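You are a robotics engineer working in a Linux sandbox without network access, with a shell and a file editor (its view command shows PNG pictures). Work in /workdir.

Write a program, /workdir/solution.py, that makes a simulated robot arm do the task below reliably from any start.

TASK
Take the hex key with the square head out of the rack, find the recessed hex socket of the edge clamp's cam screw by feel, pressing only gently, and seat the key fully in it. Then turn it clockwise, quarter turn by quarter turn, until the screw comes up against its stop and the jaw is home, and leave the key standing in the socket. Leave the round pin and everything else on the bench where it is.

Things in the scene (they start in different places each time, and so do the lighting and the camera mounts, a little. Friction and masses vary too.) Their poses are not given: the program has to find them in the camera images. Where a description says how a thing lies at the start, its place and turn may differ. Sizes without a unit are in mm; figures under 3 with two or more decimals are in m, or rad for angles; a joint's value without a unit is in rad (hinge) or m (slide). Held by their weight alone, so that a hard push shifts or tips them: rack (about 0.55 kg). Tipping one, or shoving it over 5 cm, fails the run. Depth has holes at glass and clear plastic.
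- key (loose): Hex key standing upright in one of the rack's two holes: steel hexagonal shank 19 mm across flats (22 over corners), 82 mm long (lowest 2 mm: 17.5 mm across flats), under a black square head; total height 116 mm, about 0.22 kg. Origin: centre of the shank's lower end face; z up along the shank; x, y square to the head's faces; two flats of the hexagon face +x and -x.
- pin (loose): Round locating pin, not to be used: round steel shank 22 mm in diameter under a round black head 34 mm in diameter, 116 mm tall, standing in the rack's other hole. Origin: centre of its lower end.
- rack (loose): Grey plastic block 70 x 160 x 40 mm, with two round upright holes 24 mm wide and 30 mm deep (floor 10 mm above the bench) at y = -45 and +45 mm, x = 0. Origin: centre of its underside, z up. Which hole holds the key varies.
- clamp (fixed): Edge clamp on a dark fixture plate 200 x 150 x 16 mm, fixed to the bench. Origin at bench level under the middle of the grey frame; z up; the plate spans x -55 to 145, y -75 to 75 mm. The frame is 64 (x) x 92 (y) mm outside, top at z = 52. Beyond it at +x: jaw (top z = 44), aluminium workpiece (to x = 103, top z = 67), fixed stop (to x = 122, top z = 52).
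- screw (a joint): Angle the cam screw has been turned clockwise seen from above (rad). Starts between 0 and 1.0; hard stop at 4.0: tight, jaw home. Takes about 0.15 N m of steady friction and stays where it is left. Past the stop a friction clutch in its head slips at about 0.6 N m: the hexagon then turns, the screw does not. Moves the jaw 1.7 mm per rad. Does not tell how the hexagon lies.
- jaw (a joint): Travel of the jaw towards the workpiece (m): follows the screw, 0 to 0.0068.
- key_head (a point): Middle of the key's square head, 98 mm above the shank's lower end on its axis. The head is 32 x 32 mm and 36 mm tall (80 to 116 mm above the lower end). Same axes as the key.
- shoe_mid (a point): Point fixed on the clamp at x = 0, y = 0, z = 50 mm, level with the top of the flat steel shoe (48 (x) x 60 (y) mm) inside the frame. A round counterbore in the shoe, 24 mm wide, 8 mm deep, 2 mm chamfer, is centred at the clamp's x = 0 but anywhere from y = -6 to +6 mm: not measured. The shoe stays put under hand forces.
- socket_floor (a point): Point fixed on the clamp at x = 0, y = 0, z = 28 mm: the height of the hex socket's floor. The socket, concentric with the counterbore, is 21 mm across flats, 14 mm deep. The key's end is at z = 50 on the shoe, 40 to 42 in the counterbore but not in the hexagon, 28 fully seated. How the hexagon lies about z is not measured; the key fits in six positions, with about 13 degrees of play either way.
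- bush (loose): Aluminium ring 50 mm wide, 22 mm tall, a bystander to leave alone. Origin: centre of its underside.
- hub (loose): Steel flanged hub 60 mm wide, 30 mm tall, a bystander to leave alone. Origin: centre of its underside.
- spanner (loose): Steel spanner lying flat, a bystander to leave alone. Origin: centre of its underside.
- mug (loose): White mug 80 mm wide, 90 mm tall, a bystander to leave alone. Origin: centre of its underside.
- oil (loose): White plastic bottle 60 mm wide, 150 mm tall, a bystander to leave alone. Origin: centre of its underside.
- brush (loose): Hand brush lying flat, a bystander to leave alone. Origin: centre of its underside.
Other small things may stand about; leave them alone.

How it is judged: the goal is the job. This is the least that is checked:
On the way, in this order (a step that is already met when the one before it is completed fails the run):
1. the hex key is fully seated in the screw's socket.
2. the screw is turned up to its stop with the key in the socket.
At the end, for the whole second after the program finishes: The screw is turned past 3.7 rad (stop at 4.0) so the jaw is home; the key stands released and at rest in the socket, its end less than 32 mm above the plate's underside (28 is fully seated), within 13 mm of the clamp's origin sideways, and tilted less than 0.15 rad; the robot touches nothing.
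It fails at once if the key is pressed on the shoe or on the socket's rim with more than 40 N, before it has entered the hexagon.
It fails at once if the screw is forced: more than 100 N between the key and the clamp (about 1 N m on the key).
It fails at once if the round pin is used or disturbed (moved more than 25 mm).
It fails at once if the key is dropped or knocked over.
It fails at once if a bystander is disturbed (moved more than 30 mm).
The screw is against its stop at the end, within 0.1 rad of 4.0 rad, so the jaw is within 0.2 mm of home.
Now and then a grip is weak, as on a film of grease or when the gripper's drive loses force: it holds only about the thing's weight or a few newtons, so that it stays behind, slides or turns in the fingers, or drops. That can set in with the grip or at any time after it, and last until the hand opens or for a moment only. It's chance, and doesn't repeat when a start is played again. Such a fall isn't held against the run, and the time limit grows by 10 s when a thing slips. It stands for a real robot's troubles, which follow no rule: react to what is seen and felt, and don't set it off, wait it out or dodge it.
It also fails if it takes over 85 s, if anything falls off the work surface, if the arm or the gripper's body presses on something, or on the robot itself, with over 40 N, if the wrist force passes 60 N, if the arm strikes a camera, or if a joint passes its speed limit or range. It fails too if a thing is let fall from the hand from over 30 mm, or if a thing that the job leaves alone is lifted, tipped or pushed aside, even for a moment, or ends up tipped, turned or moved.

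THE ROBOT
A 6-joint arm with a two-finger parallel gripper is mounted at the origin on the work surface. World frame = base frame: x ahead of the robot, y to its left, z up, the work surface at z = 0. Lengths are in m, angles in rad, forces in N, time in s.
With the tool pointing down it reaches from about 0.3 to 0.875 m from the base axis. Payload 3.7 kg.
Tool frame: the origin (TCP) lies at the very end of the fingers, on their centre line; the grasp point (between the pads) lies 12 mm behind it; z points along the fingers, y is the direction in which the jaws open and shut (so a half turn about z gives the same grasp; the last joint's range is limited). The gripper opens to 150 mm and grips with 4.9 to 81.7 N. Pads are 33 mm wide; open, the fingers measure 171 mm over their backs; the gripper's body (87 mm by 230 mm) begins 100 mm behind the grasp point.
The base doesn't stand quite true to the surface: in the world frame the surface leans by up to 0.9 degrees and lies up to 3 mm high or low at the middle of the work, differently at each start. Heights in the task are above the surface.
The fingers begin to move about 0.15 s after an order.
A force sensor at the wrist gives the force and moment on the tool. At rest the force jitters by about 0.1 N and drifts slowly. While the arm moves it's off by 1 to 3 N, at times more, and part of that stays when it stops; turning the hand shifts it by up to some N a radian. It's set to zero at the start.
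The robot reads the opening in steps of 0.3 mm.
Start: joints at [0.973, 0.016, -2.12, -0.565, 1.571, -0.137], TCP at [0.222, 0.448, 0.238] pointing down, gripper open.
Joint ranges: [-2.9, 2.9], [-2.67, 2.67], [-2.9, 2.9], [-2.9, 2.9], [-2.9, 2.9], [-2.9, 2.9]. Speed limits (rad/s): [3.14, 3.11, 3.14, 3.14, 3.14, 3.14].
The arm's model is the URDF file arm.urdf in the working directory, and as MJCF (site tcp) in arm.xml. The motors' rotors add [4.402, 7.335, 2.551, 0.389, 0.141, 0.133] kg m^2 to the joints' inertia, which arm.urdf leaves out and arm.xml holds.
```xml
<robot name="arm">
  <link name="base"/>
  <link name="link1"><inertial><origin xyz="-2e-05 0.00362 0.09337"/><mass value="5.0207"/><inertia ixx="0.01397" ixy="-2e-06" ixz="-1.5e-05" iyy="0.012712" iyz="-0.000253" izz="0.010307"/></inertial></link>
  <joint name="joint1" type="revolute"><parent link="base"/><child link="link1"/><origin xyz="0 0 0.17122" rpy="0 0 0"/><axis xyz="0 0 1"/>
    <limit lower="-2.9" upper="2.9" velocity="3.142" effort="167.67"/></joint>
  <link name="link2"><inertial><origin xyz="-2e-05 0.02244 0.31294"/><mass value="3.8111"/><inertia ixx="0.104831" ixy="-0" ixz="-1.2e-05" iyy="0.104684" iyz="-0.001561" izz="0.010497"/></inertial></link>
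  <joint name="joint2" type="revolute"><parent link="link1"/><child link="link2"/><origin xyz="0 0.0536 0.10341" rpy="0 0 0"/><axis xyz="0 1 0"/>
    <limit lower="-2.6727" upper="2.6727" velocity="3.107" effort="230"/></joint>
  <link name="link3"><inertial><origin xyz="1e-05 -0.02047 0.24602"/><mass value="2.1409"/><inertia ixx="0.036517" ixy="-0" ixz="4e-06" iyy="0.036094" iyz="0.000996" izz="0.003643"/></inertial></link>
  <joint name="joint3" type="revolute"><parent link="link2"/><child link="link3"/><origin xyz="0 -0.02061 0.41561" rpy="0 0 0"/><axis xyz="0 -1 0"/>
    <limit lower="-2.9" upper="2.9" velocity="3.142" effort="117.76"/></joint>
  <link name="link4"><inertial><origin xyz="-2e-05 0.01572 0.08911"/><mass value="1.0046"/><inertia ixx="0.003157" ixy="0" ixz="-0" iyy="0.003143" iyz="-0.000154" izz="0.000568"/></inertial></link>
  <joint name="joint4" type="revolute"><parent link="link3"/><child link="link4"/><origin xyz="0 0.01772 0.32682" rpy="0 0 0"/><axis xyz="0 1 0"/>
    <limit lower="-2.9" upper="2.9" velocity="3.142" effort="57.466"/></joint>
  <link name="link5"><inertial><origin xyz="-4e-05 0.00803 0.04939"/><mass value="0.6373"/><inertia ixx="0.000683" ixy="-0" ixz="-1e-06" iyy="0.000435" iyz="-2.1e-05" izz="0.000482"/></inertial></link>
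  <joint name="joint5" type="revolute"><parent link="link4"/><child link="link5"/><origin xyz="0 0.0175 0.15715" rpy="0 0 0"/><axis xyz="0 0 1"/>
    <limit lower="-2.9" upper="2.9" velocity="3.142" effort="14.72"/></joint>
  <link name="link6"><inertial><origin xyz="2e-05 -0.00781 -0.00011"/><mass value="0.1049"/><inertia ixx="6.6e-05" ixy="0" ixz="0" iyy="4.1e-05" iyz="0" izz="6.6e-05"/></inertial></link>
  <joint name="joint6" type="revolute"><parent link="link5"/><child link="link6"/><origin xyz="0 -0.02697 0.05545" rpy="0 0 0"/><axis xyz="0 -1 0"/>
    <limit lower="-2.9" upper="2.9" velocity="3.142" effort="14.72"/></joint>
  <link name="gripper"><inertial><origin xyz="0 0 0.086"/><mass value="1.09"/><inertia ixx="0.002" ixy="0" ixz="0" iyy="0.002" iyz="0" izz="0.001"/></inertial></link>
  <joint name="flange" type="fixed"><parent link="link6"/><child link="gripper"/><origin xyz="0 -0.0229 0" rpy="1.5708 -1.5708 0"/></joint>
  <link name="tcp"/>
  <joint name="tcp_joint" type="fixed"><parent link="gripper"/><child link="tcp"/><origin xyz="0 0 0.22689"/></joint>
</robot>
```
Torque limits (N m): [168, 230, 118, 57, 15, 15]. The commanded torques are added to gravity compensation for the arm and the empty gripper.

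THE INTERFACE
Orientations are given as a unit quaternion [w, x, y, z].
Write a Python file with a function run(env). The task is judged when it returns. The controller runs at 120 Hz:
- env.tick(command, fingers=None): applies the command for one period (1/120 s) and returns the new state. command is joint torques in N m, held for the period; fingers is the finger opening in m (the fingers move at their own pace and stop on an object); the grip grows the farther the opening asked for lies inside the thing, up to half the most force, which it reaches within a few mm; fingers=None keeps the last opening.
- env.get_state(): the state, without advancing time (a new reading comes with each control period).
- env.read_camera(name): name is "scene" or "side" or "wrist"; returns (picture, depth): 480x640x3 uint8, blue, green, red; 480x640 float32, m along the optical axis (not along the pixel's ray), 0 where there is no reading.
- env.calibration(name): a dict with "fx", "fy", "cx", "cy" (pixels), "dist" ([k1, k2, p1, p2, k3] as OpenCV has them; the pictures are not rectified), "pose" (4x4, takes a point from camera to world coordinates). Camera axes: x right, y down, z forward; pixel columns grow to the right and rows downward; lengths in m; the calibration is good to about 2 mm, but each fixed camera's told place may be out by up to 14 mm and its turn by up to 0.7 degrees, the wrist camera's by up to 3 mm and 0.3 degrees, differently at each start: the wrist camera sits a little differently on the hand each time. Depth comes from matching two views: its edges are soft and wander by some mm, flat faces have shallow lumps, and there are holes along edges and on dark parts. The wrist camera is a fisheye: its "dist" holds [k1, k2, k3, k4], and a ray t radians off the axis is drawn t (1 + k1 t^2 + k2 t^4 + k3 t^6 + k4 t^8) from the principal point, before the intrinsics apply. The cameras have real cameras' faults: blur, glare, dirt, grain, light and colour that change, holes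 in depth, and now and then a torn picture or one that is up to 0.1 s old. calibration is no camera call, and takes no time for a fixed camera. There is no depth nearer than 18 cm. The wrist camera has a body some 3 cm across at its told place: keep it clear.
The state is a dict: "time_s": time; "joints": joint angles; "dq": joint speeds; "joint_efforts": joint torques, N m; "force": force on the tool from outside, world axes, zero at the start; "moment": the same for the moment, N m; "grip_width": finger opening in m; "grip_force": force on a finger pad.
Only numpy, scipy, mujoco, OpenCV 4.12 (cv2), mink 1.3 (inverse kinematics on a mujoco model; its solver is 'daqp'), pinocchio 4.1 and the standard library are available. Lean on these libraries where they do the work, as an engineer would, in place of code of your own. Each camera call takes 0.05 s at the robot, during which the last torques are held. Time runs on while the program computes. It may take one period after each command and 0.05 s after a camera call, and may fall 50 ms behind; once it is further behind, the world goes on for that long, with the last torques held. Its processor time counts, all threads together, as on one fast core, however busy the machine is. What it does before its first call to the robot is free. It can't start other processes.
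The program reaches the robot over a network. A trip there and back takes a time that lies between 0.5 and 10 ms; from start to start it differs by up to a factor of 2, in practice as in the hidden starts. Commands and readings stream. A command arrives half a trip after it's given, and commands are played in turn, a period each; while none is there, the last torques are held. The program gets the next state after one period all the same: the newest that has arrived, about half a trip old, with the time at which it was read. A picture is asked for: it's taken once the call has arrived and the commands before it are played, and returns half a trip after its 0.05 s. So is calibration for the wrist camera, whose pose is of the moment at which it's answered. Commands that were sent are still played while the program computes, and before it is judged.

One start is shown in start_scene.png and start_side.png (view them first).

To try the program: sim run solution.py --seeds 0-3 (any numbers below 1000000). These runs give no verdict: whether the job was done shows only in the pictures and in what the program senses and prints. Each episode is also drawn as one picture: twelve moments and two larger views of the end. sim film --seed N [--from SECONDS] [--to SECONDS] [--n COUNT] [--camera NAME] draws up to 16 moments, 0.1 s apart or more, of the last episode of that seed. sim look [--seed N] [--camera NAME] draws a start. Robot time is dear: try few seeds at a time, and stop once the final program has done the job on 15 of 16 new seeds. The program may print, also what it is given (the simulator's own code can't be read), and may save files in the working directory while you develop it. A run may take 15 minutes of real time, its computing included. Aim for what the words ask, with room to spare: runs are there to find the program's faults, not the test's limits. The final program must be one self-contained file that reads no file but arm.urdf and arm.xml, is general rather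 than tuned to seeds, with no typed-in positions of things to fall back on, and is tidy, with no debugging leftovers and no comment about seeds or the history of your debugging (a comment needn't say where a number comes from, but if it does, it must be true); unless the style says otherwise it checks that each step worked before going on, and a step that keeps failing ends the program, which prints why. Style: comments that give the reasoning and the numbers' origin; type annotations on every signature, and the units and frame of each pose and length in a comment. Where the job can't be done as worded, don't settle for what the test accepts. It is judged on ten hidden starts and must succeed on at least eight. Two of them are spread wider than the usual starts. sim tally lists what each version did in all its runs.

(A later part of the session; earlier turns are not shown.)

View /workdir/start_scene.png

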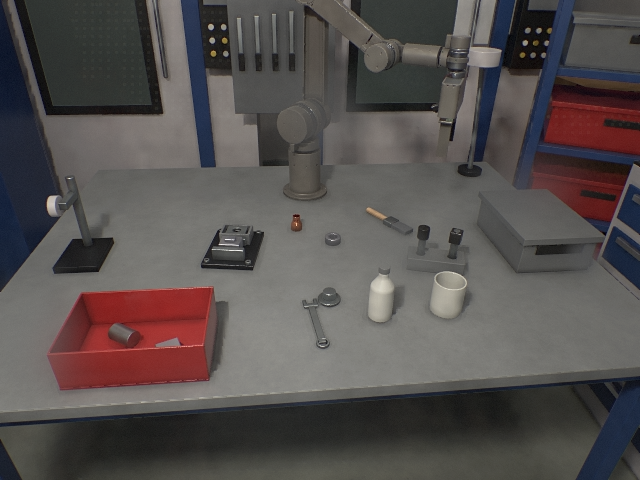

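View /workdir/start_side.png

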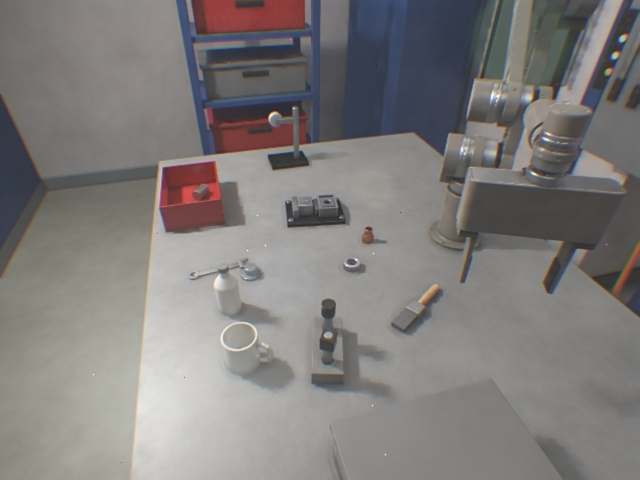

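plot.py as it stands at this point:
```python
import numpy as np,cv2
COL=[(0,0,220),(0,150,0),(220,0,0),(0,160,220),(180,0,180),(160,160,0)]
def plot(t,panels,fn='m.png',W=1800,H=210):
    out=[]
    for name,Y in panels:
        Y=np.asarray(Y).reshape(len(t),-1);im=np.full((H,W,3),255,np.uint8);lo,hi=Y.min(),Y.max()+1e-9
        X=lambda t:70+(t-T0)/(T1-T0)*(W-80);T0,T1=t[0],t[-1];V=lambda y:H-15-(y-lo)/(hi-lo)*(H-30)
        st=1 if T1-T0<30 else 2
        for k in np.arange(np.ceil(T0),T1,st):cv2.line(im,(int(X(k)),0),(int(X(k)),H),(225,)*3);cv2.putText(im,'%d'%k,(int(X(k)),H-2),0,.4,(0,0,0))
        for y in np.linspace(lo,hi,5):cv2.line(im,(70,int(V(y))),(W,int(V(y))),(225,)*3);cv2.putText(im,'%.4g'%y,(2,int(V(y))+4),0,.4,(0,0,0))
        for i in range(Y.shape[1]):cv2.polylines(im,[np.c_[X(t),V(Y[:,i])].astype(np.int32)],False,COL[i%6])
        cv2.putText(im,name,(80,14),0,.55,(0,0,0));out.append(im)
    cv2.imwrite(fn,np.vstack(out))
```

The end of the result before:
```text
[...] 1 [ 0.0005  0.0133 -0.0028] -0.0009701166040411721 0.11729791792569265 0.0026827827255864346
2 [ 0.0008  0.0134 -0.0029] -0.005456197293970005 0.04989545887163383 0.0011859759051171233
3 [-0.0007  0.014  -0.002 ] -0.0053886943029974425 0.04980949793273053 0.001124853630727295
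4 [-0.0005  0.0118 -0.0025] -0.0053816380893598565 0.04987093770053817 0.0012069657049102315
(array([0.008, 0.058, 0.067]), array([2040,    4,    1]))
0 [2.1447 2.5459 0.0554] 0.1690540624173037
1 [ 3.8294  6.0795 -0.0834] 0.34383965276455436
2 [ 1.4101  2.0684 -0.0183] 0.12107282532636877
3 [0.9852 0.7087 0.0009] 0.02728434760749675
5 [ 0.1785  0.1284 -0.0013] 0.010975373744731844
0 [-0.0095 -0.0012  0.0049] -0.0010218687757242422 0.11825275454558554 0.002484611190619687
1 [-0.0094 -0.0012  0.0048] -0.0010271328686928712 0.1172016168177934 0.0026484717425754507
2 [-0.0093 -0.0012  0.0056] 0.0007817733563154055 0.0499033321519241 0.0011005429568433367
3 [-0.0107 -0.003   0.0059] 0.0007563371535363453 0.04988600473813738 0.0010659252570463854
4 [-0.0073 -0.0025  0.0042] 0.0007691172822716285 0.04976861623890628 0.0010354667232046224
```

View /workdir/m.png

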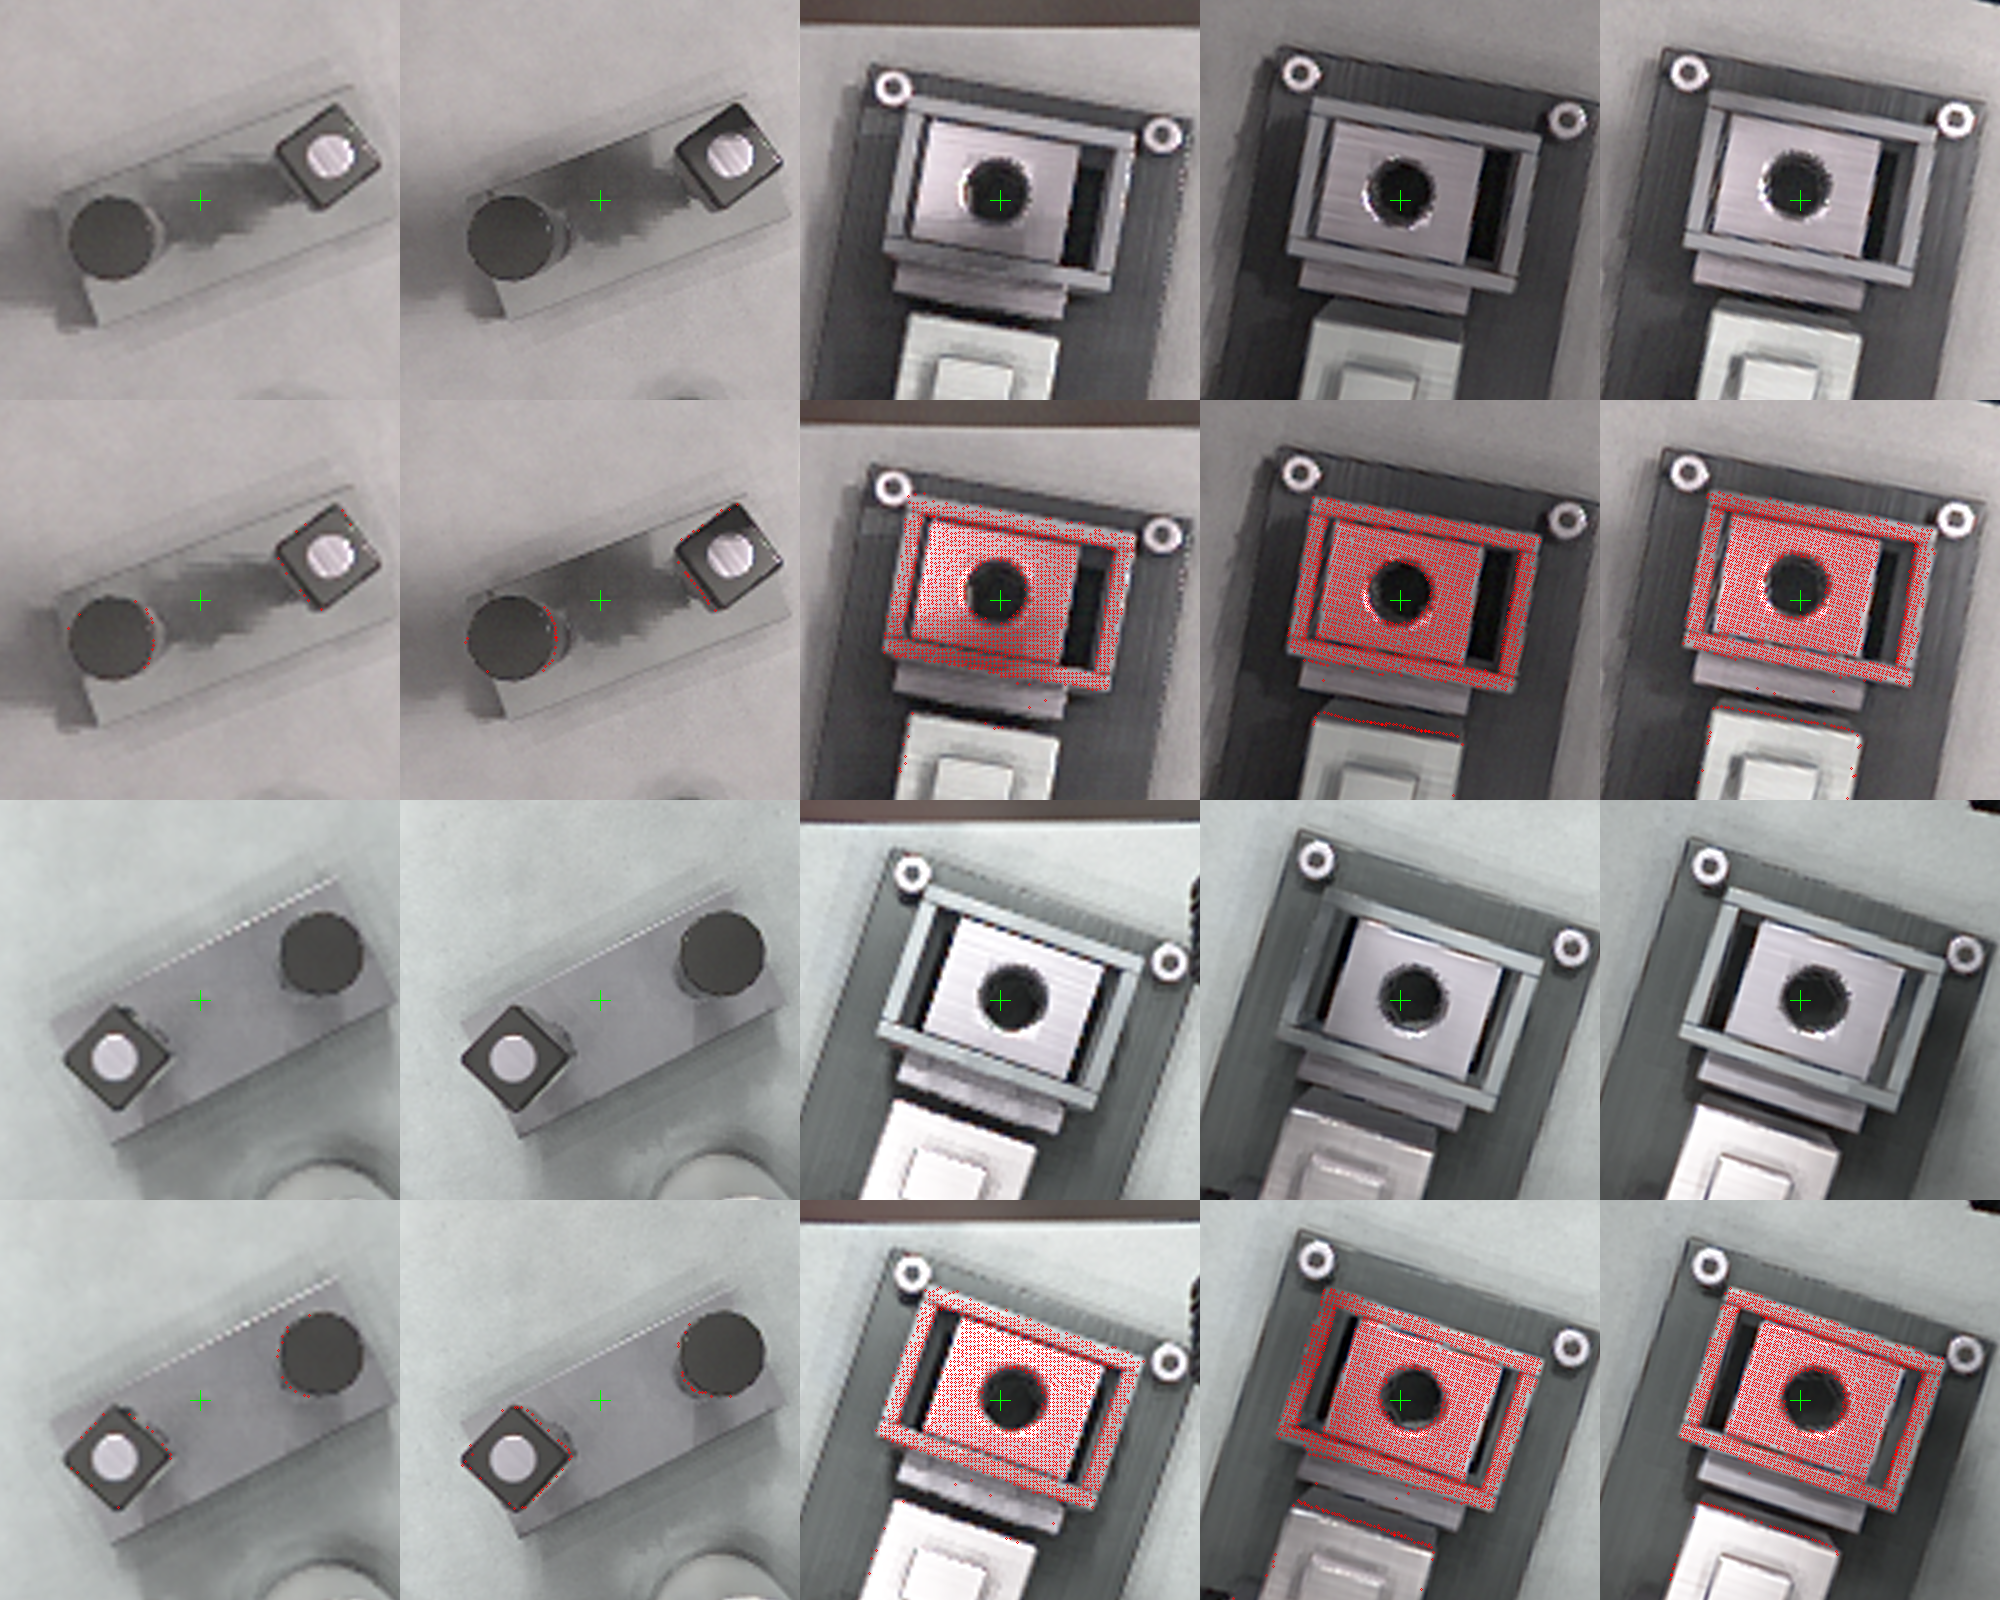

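```bash
cd /workdir; cat > solution.py <<'E'
"""Take the hex key from its rack, seat it in the clamp's cam screw and turn the screw home.

Units are m, rad, s, N and N m. Poses are in the bench frame unless a comment names another:
the world frame, tilted and shifted so that the measured work surface is z = 0. A yaw is
about its z axis, so a clockwise turn seen from above lowers the yaw.
"""
from dataclasses import dataclass
from typing import Any, Callable, Optional

import cv2
import mink
import mujoco
import numpy as np
from scipy.spatial.transform import Rotation

Array = np.ndarray
Box = tuple[float, float, float, float, float]  # x0, x1, y0, y1, top: m, in the thing's frame

DT = 1 / 120  # s, control period
UP = np.array([0.0, 0.0, 1.0])
QUARTER = np.pi / 2

# Sizes and heights above the bench (m), from the task's description.
KEY_LENGTH = 0.116
HEAD_WIDTH = 0.032
PIN_HEAD_RADIUS = 0.017
RACK_FLOOR, RACK_TOP, RACK_HOLE_Y = 0.010, 0.040, 0.045
SHOE_TOP, HEXAGON_RIM, SOCKET_FLOOR = 0.050, 0.042, 0.028
PLATE_MIDDLE_X = 0.045  # m, clamp frame
RACK: list[Box] = [(-0.035, 0.035, -0.080, 0.080, RACK_TOP),
                   (-0.016, 0.016, -0.061, -0.029, RACK_FLOOR + KEY_LENGTH),
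                   (-0.016, 0.016, 0.029, 0.061, RACK_FLOOR + KEY_LENGTH)]
# Plate, frame, jaw, workpiece, stop. Sizes that the description leaves out are rough estimates.
CLAMP: list[Box] = [(-0.055, 0.145, -0.075, 0.075, 0.016), (-0.032, 0.032, -0.046, 0.046, 0.052),
                    (0.032, 0.047, -0.035, 0.035, 0.044), (0.047, 0.103, -0.032, 0.032, 0.062),
                    (0.103, 0.122, -0.047, 0.047, 0.052)]

TCP_BELOW_TOP = 0.030  # m: puts the grasp point (12 mm behind the TCP) at the head's middle
TRAVEL_Z = 0.19  # m, TCP height that clears the tallest bystander (0.15)
OPEN = 0.056  # m, finger opening that clears the head's 45 mm diagonal
SHUT = 0.020  # m, far enough inside the head for the full grip


class Failure(Exception):
    """A step cannot be completed; the message says why."""


class Slip(Exception):
    """The fingers no longer hold the key as they should."""


def heading(yaw: float) -> Array:
    """Level unit vector at this yaw."""
    return np.array([np.cos(yaw), np.sin(yaw), 0.0])


def at_height(point: Array, z: float) -> Array:
    """The point (m) moved up or down to height z (m)."""
    return np.array([point[0], point[1], z])


def transform(pose: Array, points: Array) -> Array:
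    """Points (m) taken from a frame into its parent by the frame's 4x4 pose."""
    return points @ pose[:3, :3].T + pose[:3, 3]


def hand_rotation(yaw: float, pitch: float = 0.0) -> Array:
    """Tool axes: pointing down with x along yaw, then swung by pitch about the jaws' axis."""
    return Rotation.from_euler("yxz", [pitch, np.pi, yaw]).as_matrix()


def nearest_equivalent(angle: float, wanted: float, period: float) -> float:
    """The angle plus the whole number of periods that brings it closest to the wanted one."""
    return angle + period * round((wanted - angle) / period)


def bearing(point: Array) -> float:
    """Yaw of a point (m) seen from the base; at this hand yaw the last joint is near mid-range."""
    return float(np.arctan2(point[1], point[0]))


# ------------------------------------------------------------------------------------ the arm

class Arm:
    """Computed-torque position servo that follows a TCP set point, and the sense of touch."""

    BANDWIDTH = 22.0  # rad/s, low enough for some 20 ms of sampling and network delay
    # Joint friction (N m, N m s/rad), fitted to free moves; joint 5 is taken to be like joint 6.
    COULOMB = np.array([2.15, 3.8, 1.4, 0.98, 0.18, 0.18])
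    VISCOUS = np.array([2.5, 5.6, 1.9, 0.71, 0.13, 0.13])

    def __init__(self, env: Any) -> None:
        self.env = env
        self.model = mujoco.MjModel.from_xml_path("arm.xml")
        self.model.opt.gravity[:] = 0  # the robot compensates gravity itself
        self.data = mujoco.MjData(self.model)
        self.reference = mink.Configuration(self.model)
        self.task = mink.FrameTask("tcp", "site", position_cost=1.0, orientation_cost=0.3)
        self.limits = [mink.ConfigurationLimit(self.model, min_distance_from_limits=0.05),
                       mink.VelocityLimit(self.model, {f"joint{i}": 2.6 for i in range(1, 7)})]
        self.bench = np.eye(4)  # pose of the bench frame in the world
        self.speeds = np.zeros(6)  # rad/s, of the reference
        self.integral = np.zeros(6)  # rad s
        self.wrench = np.zeros(6)  # smoothed force (N) and moment (N m) at the wrist, world axes
        self.zero = np.zeros(6)  # the same when last tared
        self.opening = OPEN  # m, as asked of the fingers
        self.state = env.get_state()
        self.reference.update(self.state["joints"])
        self.update_model()
        pose = self.pose()
        self.point = pose[:3, 3]  # set point: TCP (m), yaw and pitch
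        self.yaw, self.pitch = bearing(pose[:3, 0]), 0.0

    def update_model(self) -> None:
        self.data.qpos[:], self.data.qvel[:] = self.state["joints"], self.speeds
        mujoco.mj_forward(self.model, self.data)

    def pose(self) -> Array:
        """Measured 4x4 pose of the tool (m)."""
        world = np.eye(4)
        world[:3, :3], world[:3, 3] = self.data.site_xmat[0].reshape(3, 3), self.data.site_xpos[0]
        return np.linalg.solve(self.bench, world)

    def tick(self) -> None:
        """Drive towards the set point for one period."""
        rotation = mink.SO3.from_matrix(self.bench[:3, :3] @ hand_rotation(self.yaw, self.pitch))
        self.task.set_target(
            mink.SE3.from_rotation_and_translation(rotation, transform(self.bench, self.point)))
        speeds = mink.solve_ik(self.reference, [self.task], DT, "daqp", 1e-8, limits=self.limits)
        error = self.reference.q - self.state["joints"]
        self.integral += error * DT
        # Damping ratio 0.8; the integral's corner (4 rad/s) lies well below the bandwidth.
        acceleration = (np.clip((speeds - self.speeds) / DT, -15, 15)
                        + 1.6 * self.BANDWIDTH * (self.speeds - self.state["dq"])
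                        + self.BANDWIDTH ** 2 * (error + 4.0 * self.integral))
        torque = np.zeros(6)
        mujoco.mj_mulM(self.model, self.data, torque, acceleration)
        # A little less than the full dry friction, since too much would make the joints hunt.
        torque += (self.data.qfrc_bias + self.VISCOUS * speeds
                   + 0.85 * self.COULOMB * np.tanh(speeds / 0.004))
        self.reference.integrate_inplace(speeds, DT)
        self.speeds = speeds
        self.state = self.env.tick(torque, self.opening)
        self.update_model()
        self.wrench += 0.4 * (np.r_[self.state["force"], self.state["moment"]] - self.wrench)

    def hold(self, seconds: float) -> Array:
        """Stand still; returns the mean wrench over that time."""
        readings = []
        for _ in range(round(seconds / DT)):
            self.tick()
            readings.append(self.wrench.copy())
        return np.mean(readings, axis=0)

    def tare(self) -> None:
        """Zero the touch sense, whose offset changes with every move."""
        self.hold(0.1)
        self.zero = self.hold(0.2)

    def felt(self) -> Array:
        """Force (N) and moment (N m) from outside since the last tare, world axes."""
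        return self.wrench - self.zero

    def move(self, point: Array, yaw: Optional[float] = None, pitch: Optional[float] = None,
             speed: float = 0.3, watch: Optional[Callable[[], None]] = None) -> None:
        """Minimum-jerk straight move of the TCP (m) at up to this mean speed (m/s).

        watch is called every period, and may raise to end the move.
        """
        start = np.r_[self.point, self.yaw, self.pitch]
        change = np.r_[point, self.yaw if yaw is None else yaw,
                       self.pitch if pitch is None else pitch] - start
        distance = np.linalg.norm(change[:3])
        # The last joint makes up for the base's swing, so that counts towards its turn.
        turn = max(abs(change[3] - bearing(point) + bearing(self.point)), 2 * abs(change[4]))
        # Peaks: 1.875 x the mean speed, 5.77 x distance / time^2; so 2.3 rad/s and 1.7 m/s^2.
        seconds = max(0.25, distance / speed, np.sqrt(distance / 0.3), turn / 1.2, np.sqrt(turn / 1.5))
        for u in np.linspace(0, 1, round(seconds / DT) + 1)[1:]:
            now = start + change * u ** 3 * (10 - 15 * u + 6 * u * u)
            self.point, self.yaw, self.pitch = now[:3], now[3], now[4]
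            self.tick()
            if watch:
                watch()

    def level(self, plane: Array) -> None:
        """Ease the bench frame onto the surface z = a x + b y + c (world frame, m)."""
        for u in (1 - np.cos(np.linspace(0, np.pi, 36))) / 2:
            self.bench[:3, :3] = Rotation.from_rotvec([u * plane[1], -u * plane[0], 0]).as_matrix()
            self.bench[2, 3] = u * plane[2]
            self.tick()


# ------------------------------------------------------------------------------------- vision

def camera_matrix(calibration: dict) -> Array:
    return np.array([[calibration["fx"], 0, calibration["cx"]],
                     [0, calibration["fy"], calibration["cy"]], [0, 0, 1]])


def pixel_rays(calibration: dict, undistort: Callable[..., Array]) -> Array:
    """For each pixel, the point on its ray at unit depth (camera frame)."""
    pixels = np.dstack(np.meshgrid(np.arange(640.0), np.arange(480.0))).reshape(-1, 1, 2)
    flat = undistort(pixels, camera_matrix(calibration), np.asarray(calibration["dist"]))
    return np.dstack([flat.reshape(480, 640, 2), np.ones((480, 640))])


def fit_surface(points: Array) -> Array:
    """(a, b, c) of the plane z = a x + b y + c (m) on which most of the low points lie."""
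    low = points[np.abs(points[:, 2]) < 0.05][::7]
    basis = np.c_[low[:, :2], np.ones(len(low))]
    plane = np.array([0, 0, np.median(low[:, 2])])
    for tolerance in (0.03, 0.015, 0.008, 0.005, 0.003):  # m, narrowed to shed what lies on it
        keep = np.abs(low[:, 2] - basis @ plane) < tolerance
        plane = np.linalg.lstsq(basis[keep], low[keep, 2], rcond=None)[0]
    return plane


def grid(cells: int, cell: float, yaw: float = 0.0) -> tuple[Array, Array]:
    """x and y (m) of a square grid, cells to each side of its middle, in axes turned by yaw."""
    x, y = np.mgrid[-cells:cells + 1, -cells:cells + 1] * cell
    return x * np.cos(yaw) + y * np.sin(yaw), y * np.cos(yaw) - x * np.sin(yaw)


class Survey:
    """Height maps of the bench from the two fixed cameras, good to a centimetre or two."""

    CELL = 0.006  # m
    CORNER = np.array([0.1, -0.7])  # m: with SHAPE, covers the arm's reach ahead of its base
    SHAPE = (142, 234)
    # Height bands (m), and what a match in each is worth: bench, plate, blocks, heads, taller.
    BANDS = [(-0.02, 0.008, 0.3), (0.008, 0.027, 1.0), (0.027, 0.078, 1.0),
             (0.078, 0.136, 3.0), (0.136, 0.2, 1.0)]

    def __init__(self, env: Any) -> None:
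        self.maps = [self.height_map(env, name) for name in ("scene", "side")]

    def height_map(self, env: Any, name: str) -> Array:
        """Greatest height (m) above the surface seen in each cell; -1 where nothing is seen."""
        calibration, depth = env.calibration(name), env.read_camera(name)[1]
        rays = pixel_rays(calibration, cv2.undistortPoints)
        points = transform(np.asarray(calibration["pose"]), (rays * depth[..., None])[depth > 0])
        cells = np.round((points[:, :2] - self.CORNER) / self.CELL).astype(int)
        inside = np.all((cells >= 0) & (cells < self.SHAPE), axis=1)
        plane = fit_surface(points[inside])
        height = (points[:, 2] - points[:, :2] @ plane[:2] - plane[2]).astype(np.float32)
        inside &= height < 0.2  # m: leaves out the robot's own hand
        heights = np.full(self.SHAPE, -1, np.float32)
        np.maximum.at(heights, tuple(cells[inside].T), height[inside])
        return heights

    def find(self, boxes: list[Box], yaws: Array) -> tuple[Array, float]:
        """Origin (m) and yaw at which a model made of boxes best matches both maps."""
        scores = np.zeros((len(yaws), *self.SHAPE), np.float32)
        for score, yaw in zip(scores, yaws):
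            x, y = grid(31, self.CELL, yaw)
            model = np.zeros(x.shape, np.float32)
            for x0, x1, y0, y1, top in boxes:
                model[(x > x0) & (x < x1) & (y > y0) & (y < y1)] = top
            near = cv2.dilate(model, np.ones((7, 7))) > 0
            most, least = cv2.dilate(model, np.ones((3, 3))), cv2.erode(model, np.ones((3, 3)))
            for heights in self.maps:
                match = np.zeros(self.SHAPE, np.float32)
                for low, high, worth in self.BANDS:
                    # A wrong height counts against the match, except along the model's steps.
                    against = np.where((most > low) & (least <= high), 0, -1)
                    kernel = near * np.where((model > low) & (model <= high), worth, against)
                    match += cv2.filter2D(np.float32((heights > low) & (heights <= high)), -1,
                                          np.float32(kernel), borderType=cv2.BORDER_CONSTANT)
                # The cameras disagree by a few cells, so widen each one's peak before adding.
                score += cv2.GaussianBlur(cv2.dilate(match, np.ones((5, 5))), (5, 5), 0)
        best, *cell = np.unravel_index(scores.argmax(), scores.shape)
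        return at_height(self.CORNER + self.CELL * np.array(cell), 0.0), float(yaws[best])

    def tallest(self, start: Array, end: Array, radius: float) -> float:
        """Height (m) of the tallest thing within radius (m) of the line between two points (m)."""
        ends = [np.round((p[:2] - self.CORNER) / self.CELL).astype(int)[::-1].tolist()
                for p in (start, end)]
        path = cv2.line(np.zeros(self.SHAPE, np.uint8), *ends, 1, round(2 * radius / self.CELL))
        return float(np.maximum(*self.maps)[path > 0].max(initial=0.0))


@dataclass
class Head:
    """A head as seen from above."""

    top: Array  # m, middle of its top face
    yaw: float  # of a face, if it is square
    squareness: float  # above 0 if it looks more like the key's than the pin's


@dataclass
class View:
    """A picture from the wrist camera."""

    CELL = 0.0005  # m, of rectified patches: about a third of a pixel at working distance

    calibration: dict
    camera: Array  # 4x4 pose, m
    grey: Array
    heights: Array  # m, z for each pixel; NaN without depth
    points: Array  # m, one row for each pixel with depth

    def patch(self, middle: Array, cells: int) -> tuple[Array, Array]:
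        """Brightness and height (m) as seen through a level grid around a point (m)."""
        x, y = grid(cells, self.CELL)
        seen = transform(np.linalg.inv(self.camera), middle + np.dstack([x, y, 0 * x]))
        pixels = np.float32(cv2.fisheye.distortPoints(
            seen[..., :2] / seen[..., 2:], camera_matrix(self.calibration),
            np.asarray(self.calibration["dist"])))
        return (cv2.remap(self.grey, pixels, None, cv2.INTER_LINEAR),
                cv2.remap(self.heights, pixels, None, cv2.INTER_NEAREST))

    def peak(self, score: Array, middle: Array) -> Array:
        """Where (m) a score map that is centred on a point (m) is highest."""
        cell = np.array(np.unravel_index(score.argmax(), score.shape)) - score.shape[0] // 2
        return middle + at_height(cell * self.CELL, 0.0)

    def around(self, middle: Array, outer: float, inner: float = 0.0) -> Array:
        """The points (m) between two level distances (m) from a point (m)."""
        distance = np.hypot(*(self.points[:, :2] - middle[:2]).T)
        return self.points[(distance >= inner) & (distance < outer)]

    def find_bore(self, guess: Array, reach: float) -> tuple[Array, float]:
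        """Mouth (m) of the counterbore within reach (m) of a guess (m), and its likeness up to 1."""
        radius = np.hypot(*grid(38, self.CELL))
        model = np.float32(np.clip((radius - 0.012) / 0.002, 0, 1))  # dark bore, chamfer, shoe
        grey = self.patch(guess, 38 + round(reach / self.CELL))[0]
        mouth = self.peak(cv2.matchTemplate(grey, model, cv2.TM_CCOEFF_NORMED), guess)
        shoe = self.around(mouth, 0.022, 0.016)[:, 2]
        if len(shoe) > 20:
            mouth[2] = np.median(shoe)
        if abs(mouth[2] - guess[2]) > 0.005:  # m: a dark spot at another height is not the bore
            return guess, 0.0
        # Glints on the chamfer would push the match aside, so cap them at the shoe's brightness.
        grey = self.patch(mouth, 44)[0]
        score = cv2.matchTemplate(np.minimum(grey, np.median(grey)), model, cv2.TM_CCOEFF_NORMED)
        return self.peak(score, mouth), float(score.max())

    def find_head(self, guess: Array, reach: float = 0.04) -> Optional[Head]:
        """The head whose top lies within reach (m) of a guess (m), if there is one."""
        points = self.around(guess, reach)
        points = points[np.abs(points[:, 2] - guess[2]) < 0.008]
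        if len(points) < 30:
            return None
        middle = np.median(points, axis=0)
        grey, heights = self.patch(middle, 76)
        # Holes in the depth lie mostly just outside an edge, so they count a little as "not head".
        solid = np.float32(np.where(np.isnan(heights), -0.3,
                                    np.where(np.abs(heights - middle[2]) < 0.006, 1, -1)))
        slopes = np.gradient(cv2.GaussianBlur(np.log(grey + 10), (0, 0), 1.2))
        slopes = slopes / (np.hypot(*slopes) + 0.03)  # so that faint edges count like strong ones

        def outline(distance: Array) -> Array:
            """Match of depth and brightness edges to a shape given by its signed distance (m)."""
            step = -np.tanh(distance / 0.001) * (np.abs(distance) < 0.004)
            edge = np.exp(-(distance / 0.0008) ** 2)
            kernels = [step / np.abs(step).sum()]
            kernels += [normal * edge / edge.sum() for normal in np.gradient(distance, self.CELL)]
            return sum(cv2.matchTemplate(image, np.float32(kernel), cv2.TM_CCORR)
                       for image, kernel in zip([solid, *slopes], kernels))

        yaws = np.radians(np.arange(0, 90, 3))
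        squares = [outline(np.abs(grid(52, self.CELL, yaw)).max(axis=0) - HEAD_WIDTH / 2)
                   for yaw in yaws]
        best = int(np.argmax([score.max() for score in squares]))
        circle = outline(np.hypot(*grid(52, self.CELL)) - PIN_HEAD_RADIUS)
        return Head(self.peak(squares[best], middle), float(yaws[best]),
                    float(squares[best].max() - circle.max()))


class WristCamera:
    """Takes views with the arm at rest."""

    WINDOW = np.s_[70:290, 140:500]  # pixels within about a radian of the axis, above the gripper

    def __init__(self, arm: Arm) -> None:
        self.arm = arm
        self.calibration = arm.env.calibration("wrist")
        self.mount = np.linalg.solve(arm.pose(), self.calibration["pose"])  # 4x4, tool frame, m
        self.rays = pixel_rays(self.calibration, cv2.fisheye.undistortPoints)[self.WINDOW]

    def stand(self, target: Array, z: float, yaw: float) -> Array:
        """TCP (m) at height z (m) that puts the camera straight above a target (m)."""
        return at_height(target - hand_rotation(yaw) @ self.mount[:3, 3], z)

    def look(self) -> View:
        """The median of three pictures, which rejects a torn one and most stray holes."""
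        self.arm.hold(0.15)  # s: a picture may be 0.1 s old
        frames = []
        for _ in range(3):
            picture, depth = self.arm.env.read_camera("wrist")
            frames.append(np.float32([cv2.cvtColor(picture, cv2.COLOR_BGR2GRAY), depth]))
            self.arm.tick()
        grey, depth = np.clip(frames[2], np.minimum(*frames[:2]), np.maximum(*frames[:2]))
        camera = self.arm.pose() @ self.mount
        depth = depth[self.WINDOW]
        points = transform(camera, self.rays * depth[..., None])
        heights = np.full(grey.shape, np.nan, np.float32)
        heights[self.WINDOW] = np.where(depth > 0, points[..., 2], np.nan)
        return View(self.calibration, camera, grey, heights, points[depth > 0])


# ------------------------------------------------------------------------------------ the job

class Job:
    """The steps of the task, each with its own check."""

    PRESS = 7.0  # N: well above the sensor's error while moving, far below the 40 N allowed
    STOP_TORQUE = 0.38  # N m: midway between the screw's friction (0.15) and its clutch (0.6)

    def __init__(self, env: Any) -> None:
        self.arm = Arm(env)
        self.camera = WristCamera(self.arm)
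        self.survey = Survey(env)
        self.rack = self.survey.find(RACK, np.radians(np.arange(0, 180, 10)))
        self.clamp = self.survey.find(CLAMP, np.radians(np.arange(0, 360, 10)))
        self.socket = np.zeros(3)  # m, on the screw's axis
        self.tip = (KEY_LENGTH - TCP_BELOW_TOP) * UP  # m, the held key's lower end, tool frame

    def say(self, text: str) -> None:
        print(f"{self.arm.state['time_s']:5.1f} s  {text}")

    def key_end(self) -> Array:
        """Where (m) the held key's lower end is."""
        return transform(self.arm.pose(), self.tip)

    def locate_counterbore(self) -> None:
        """Measure the counterbore, the bench's lean and the error of the camera's mount."""
        arm, camera = self.arm, self.camera
        origin, clamp_yaw = self.clamp
        along = PLATE_MIDDLE_X * heading(clamp_yaw)
        yaw = bearing(origin) + QUARTER
        arm.move(camera.stand(origin + along, TRAVEL_Z, yaw), yaw)
        view = camera.look()
        shoe_z = fit_surface(view.points) @ at_height(origin + along, 1.0) + SHOE_TOP
        # From afar the clamp looks much the same turned by half a turn, so try both ends.
        mouth, likeness = max((view.find_bore(at_height(end, shoe_z), 0.035)
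                               for end in (origin, origin + 2 * along)), key=lambda bore: bore[1])
        self.say(f"bore {mouth} {likeness:.2f}")
        z = min(self.survey.tallest(mouth, mouth, 0.13) + 0.03, TRAVEL_Z)
        mouths, planes = [], []
        for side in (yaw, yaw - np.pi):
            arm.move(camera.stand(mouth, z, side), side)
            view = camera.look()
            seen, likeness = view.find_bore(mouth, 0.015)
            self.say(f"bore {seen} {likeness:.2f}")
            if likeness < 0.6:
                raise Failure("no counterbore is seen where the clamp should be")
            mouths.append(seen)
            planes.append(fit_surface(view.around(mouth, 0.25)))
        mouth, plane = np.mean(mouths, axis=0), np.mean(planes, axis=0)
        camera.mount[:3, 3] += hand_rotation(arm.yaw).T @ at_height(mouth - mouths[1], 0.0)
        arm.level(plane)
        self.socket = transform(np.linalg.inv(arm.bench), mouth)
        self.say(f"socket {self.socket} plane {plane}")
        arm.move(at_height(arm.point, TRAVEL_Z))

    def find_key_in_rack(self) -> Head:
        middle, rack_yaw = self.rack
        yaw = bearing(middle)
        self.arm.move(self.camera.stand(middle, TRAVEL_Z, yaw), yaw)
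        top = at_height(middle, RACK_FLOOR + KEY_LENGTH)
        for _ in range(3):
            view = self.camera.look()
            heads = [view.find_head(top + y * heading(rack_yaw + QUARTER))
                     for y in (-RACK_HOLE_Y, RACK_HOLE_Y)]
            self.say(f"{heads}")
            if all(heads):
                pin, key = sorted(heads, key=lambda head: head.squareness)
                if pin.squareness < 0 < key.squareness:
                    return key
        raise Failure("the key cannot be told from the pin")

    def comply(self, press: float, push: Array = np.zeros(3), turn: float = 0.0) -> None:
        """One period of yielding to touch: press down (N), push sideways (N), turn (rad/s)."""
        arm = self.arm
        felt = arm.felt()
        lever = 0.227 + self.tip[2]
        side = np.array([-felt[4], felt[3], 0.0]) / lever
        velocity = 0.0025 * (side + push) + 0.001 * (felt[2] - press) * UP
        arm.point = arm.point + np.clip(velocity, -0.02, 0.02) * DT
        arm.yaw += turn * DT
        arm.tick()

    def check_grip(self) -> None:
        state = self.arm.state
        if abs(state["grip_width"] - HEAD_WIDTH) > 0.003 or state["grip_force"] < 15:
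            raise Slip(f"grip {state['grip_width'] * 1000:.1f} mm, {state['grip_force']:.0f} N")

    def grip(self, head: Head) -> Head:
        arm = self.arm
        wanted = bearing(head.top) + 0.7
        arm.move(at_height(head.top, max(arm.point[2], head.top[2] + 0.015)), nearest_equivalent(head.yaw, wanted, QUARTER))
        seen = self.camera.look().find_head(head.top, 0.028)
        self.say(f"{seen} expected {head}")
        head = seen or head
        arm.move(head.top + 0.008 * UP, nearest_equivalent(head.yaw, arm.yaw, QUARTER))
        arm.move(head.top - TCP_BELOW_TOP * UP)
        arm.tare()
        arm.opening = SHUT
        for _ in range(round(0.8 / DT)):
            self.comply(0.0)
        self.check_grip()
        return head

    def carry(self) -> None:
        arm = self.arm
        way = at_height(self.socket - arm.point, 0.0)
        z = max(self.survey.tallest(arm.point + 0.08 * way / np.linalg.norm(way), self.socket, 0.04), RACK_TOP) + 0.02
        arm.move(at_height(arm.point, z + self.tip[2]), speed=0.1, watch=self.check_grip)
        self.camera.look()
        self.say(f"lifted to {z:.3f}, weight {arm.hold(0.1)[2] - arm.zero[2]:.2f}")
        arm.move(at_height(self.socket, arm.point[2]), bearing(self.socket) + 1.1, watch=self.check_grip)
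        arm.move(at_height(self.socket, SHOE_TOP + 0.005 + self.tip[2]), watch=self.check_grip)
        self.camera.look()

    def seat(self) -> None:
        arm = self.arm
        arm.tare()
        turn, direction, yaw0, firm = 0.0, -1, arm.yaw, 0
        for step in range(round(15 / DT)):
            self.check_grip()
            z = self.key_end()[2]
            touching = arm.felt()[2] > 0.6 * self.PRESS
            if arm.yaw < yaw0 - 1.2:
                direction = 1
            elif arm.yaw > yaw0:
                direction = -1
            searching = touching and z > HEXAGON_RIM - 0.006
            turn += np.clip(0.4 * direction * searching - turn, -4 * DT, 4 * DT)
            self.comply(self.PRESS, searching * 1.0 * heading(step * DT * 5), turn)
            firm = firm + 1 if touching and z < SOCKET_FLOOR + 0.003 else 0
            if firm * DT > 0.4:
                self.say(f"seated, end at {self.key_end()}")
                return
        raise Failure("the key does not enter the socket")

    def quarter_turn(self, turned: float) -> tuple[float, bool]:
        arm = self.arm
        start, rate = arm.yaw, 0.0
        while (done := start - arm.yaw) < QUARTER:
            self.check_grip()
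            if arm.felt()[5] > self.STOP_TORQUE:
                self.say(f"torque {arm.felt()[5]:.2f}")
                for _ in range(30):
                    self.comply(3.0, turn=0.1)
                return done, True
            wanted = min(0.8 if turned + done < 2.7 else 0.35, np.sqrt(4 * (QUARTER - done)) + 0.02)
            rate += np.clip(wanted - rate, -3 * DT, 2 * DT)
            self.comply(3.0, turn=-rate)
        return done, False

    def release(self) -> None:
        self.arm.opening = OPEN
        self.arm.hold(0.5)
        self.arm.move(self.arm.point + (TCP_BELOW_TOP + 0.015) * UP)

    def do(self) -> None:
        self.locate_counterbore()
        self.grip(self.find_key_in_rack())
        self.carry()
        self.seat()
        turned = 0.0
        for _ in range(5):
            done, stopped = self.quarter_turn(turned)
            turned += done
            self.say(f"turned {turned:.2f} {stopped} end {self.key_end()}")
            head = Head(self.key_end() + KEY_LENGTH * UP, self.arm.yaw, 1.0)
            self.release()
            if stopped:
                break
            self.grip(head)
        self.say(f"{self.camera.look().find_head(head.top, 0.028)}")


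def run(env: Any) -> None:
    cv2.setNumThreads(1)  # the time of all threads is counted, so more of them gain nothing
    try:
        Job(env).do()
    except (Failure, Slip) as failure:
        print(f"Gave up: {failure}")
E
cat > dev_tail.py <<'E'

import pickle,traceback
np.set_printoptions(precision=4,suppress=True,linewidth=200)
_run=run;_L=[];_V=[]
_tick=Arm.tick;_look=WristCamera.look
def _t(s):
    _tick(s);st=s.state;_L.append(np.r_[st['time_s'],s.point,s.yaw,s.pose()[:3,3],s.felt(),st['grip_width'],st['grip_force'],st['joints']])
def _l(s):
    v=_look(s);_V.append((s.arm.state['time_s'],s.arm.pose(),v));return v
Arm.tick=_t;WristCamera.look=_l
def run(env):
    try:_run(env)
    except Exception: print(traceback.format_exc())
    finally:
        fn='data/r_%d.pkl'%(abs(_L[5][8])*1e6%1e5);print(fn)
        pickle.dump((np.array(_L),[(t,p,(v.calibration,v.camera,v.grey.astype(np.uint8),v.heights,v.points.astype(np.float32))) for t,p,v in _V]),open(fn,'wb'))
E
cat > dev.sh <<'E'
cat solution.py dev_tail.py $2 > dev.py; sim run dev.py --seeds $1 | tee -a runs.log
E
cat > pl.py <<'E'
from plot import *
import sys,pickle
L,V=pickle.load(open(sys.argv[1],'rb'));a,b=map(float,sys.argv[2:4]);L=L[(L[:,0]>a)&(L[:,0]<b)]
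m=np.median(L[:,5:7],0)
plot(L[:,0],[('xy mm',np.clip(np.c_[L[:,5:7]-m,L[:,1:3]-m]*1e3,-12,12)),('z-86',np.clip(L[:,[7,3]]*1e3-86,-99,90)),('yaw',L[:,4]),('F',L[:,8:11]),('Mxy',L[:,11:13]),('Mz',L[:,13]),('w',np.clip(L[:,14]*1e3,0,40)),('gf',L[:,15])],H=180)
E
sh dev.sh 0-1
```

```text
seed 0: ran (63.26 s, 1.79 s of it while the program computed)
  peaks (forces smoothed over 0.04 s; joint_speed as a share of its limit): {'wrist_N': 5.3, 'joint_speed': 0.72}
  printed:
      4.0 s  bore [ 0.622  -0.112   0.0517] 0.98
      4.9 s  bore [ 0.622  -0.112   0.0517] 0.98
      8.0 s  bore [ 0.6225 -0.106   0.0518] 0.97
      8.3 s  socket [ 0.6222 -0.1086  0.05  ] plane [-0.0004  0.0084  0.0029]
     10.6 s  [Head(top=array([0.5739, 0.1353, 0.1257]), yaw=0.3665191429188092, squareness=0.49941498041152954), Head(top=array([0.5535, 0.2218, 0.1261]), yaw=0.3141592653589793, squareness=-0.3904454708099365)]
     11.6 s  Head(top=array([0.5747, 0.135 , 0.1257]), yaw=0.4188790204786391, squareness=0.4210335612297058) expected Head(top=array([0.5739, 0.1353, 0.1257]), yaw=0.3665191429188092, squareness=0.49941498041152954)
     14.7 s  lifted to 0.077, weight -2.84
     20.9 s  seated, end at [ 0.6232 -0.1086  0.0277]
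     23.3 s  turned 1.57 False end [ 0.623  -0.1101  0.0277]
     25.8 s  Head(top=array([ 0.6236, -0.1088,  0.1438]), yaw=0.8901179185171081, squareness=0.5173572897911072) expected Head(top=array([ 0.623 , -0.1101,  0.1437]), yaw=np.float64(-0.6439127199735334), squareness=1.0)
     30.4 s  turned 3.14 False end [ 0.6227 -0.1106  0.0279]
     32.9 s  Head(top=array([ 0.6227, -0.1092,  0.144 ]), yaw=0.8901179185171081, squareness=0.4588998556137085) expected Head(top=array([ 0.6227, -0.1106,  0.1439]), yaw=np.float64(-0.6810347862271579), squareness=1.0)
     39.3 s  turned 4.71 False end [ 0.6223 -0.1101  0.0281]
     41.9 s  Head(top=array([ 0.6229, -0.1087,  0.1439]), yaw=0.8901179185171081, squareness=0.4859909415245056) expected Head(top=array([ 0.6223, -0.1101,  0.1441]), yaw=np.float64(-0.6809282971398936), squareness=1.0)
     48.3 s  turned 6.28 False end [ 0.6227 -0.11    0.0264]
     50.8 s  Head(top=array([ 0.6235, -0.1085,  0.1439]), yaw=0.8901179185171081, squareness=0.4784790873527527) expected Head(top=array([ 0.6227, -0.11  ,  0.1424]), yaw=np.float64(-0.6809282971398936), squareness=1.0)
     57.2 s  turned 7.86 False end [ 0.6233 -0.1106  0.0279]
     59.7 s  Head(top=array([ 0.6236, -0.1091,  0.1439]), yaw=0.8901179185171081, squareness=0.46223706007003784) expected Head(top=array([ 0.6233, -0.1106,  0.1439]), yaw=np.float64(-0.6809282971398936), squareness=1.0)
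     61.8 s  Head(top=array([ 0.6239, -0.1089,  0.144 ]), yaw=0.8901179185171081, squareness=0.348990797996521)
    data/r_7990.pkl
seed 1: ran (34.76 s, 1.23 s of it while the program computed)
  peaks (forces smoothed over 0.04 s; joint_speed as a share of its limit): {'wrist_N': 5.39, 'joint_speed': 0.71}
  printed:
      4.0 s  bore [ 0.547  -0.168   0.0506] 0.98
      4.9 s  bore [ 0.547  -0.1685  0.0503] 0.98
      8.0 s  bore [ 0.5525 -0.1645  0.0502] 0.98
      8.3 s  socket [ 0.5492 -0.1665  0.0498] plane [-0.0128 -0.0009  0.0073]
     10.6 s  [Head(top=array([0.6233, 0.2067, 0.1259]), yaw=0.05235987755982989, squareness=0.46591001749038696), Head(top=array([0.6048, 0.1202, 0.1257]), yaw=0.4188790204786391, squareness=-0.4316657781600952)]
     12.2 s  Head(top=array([0.6236, 0.2088, 0.1258]), yaw=0.0, squareness=0.503451406955719) expected Head(top=array([0.6233, 0.2067, 0.1259]), yaw=0.05235987755982989, squareness=0.46591001749038696)
     16.0 s  lifted to 0.153, weight -3.21
    Gave up: the key does not enter the socket
    data/r_44621.pkl
seed 0 drawn, picture: /workdir/pics/film_12_0.png
seed 1 drawn, picture: /workdir/pics/film_12_1.png
2 run
```

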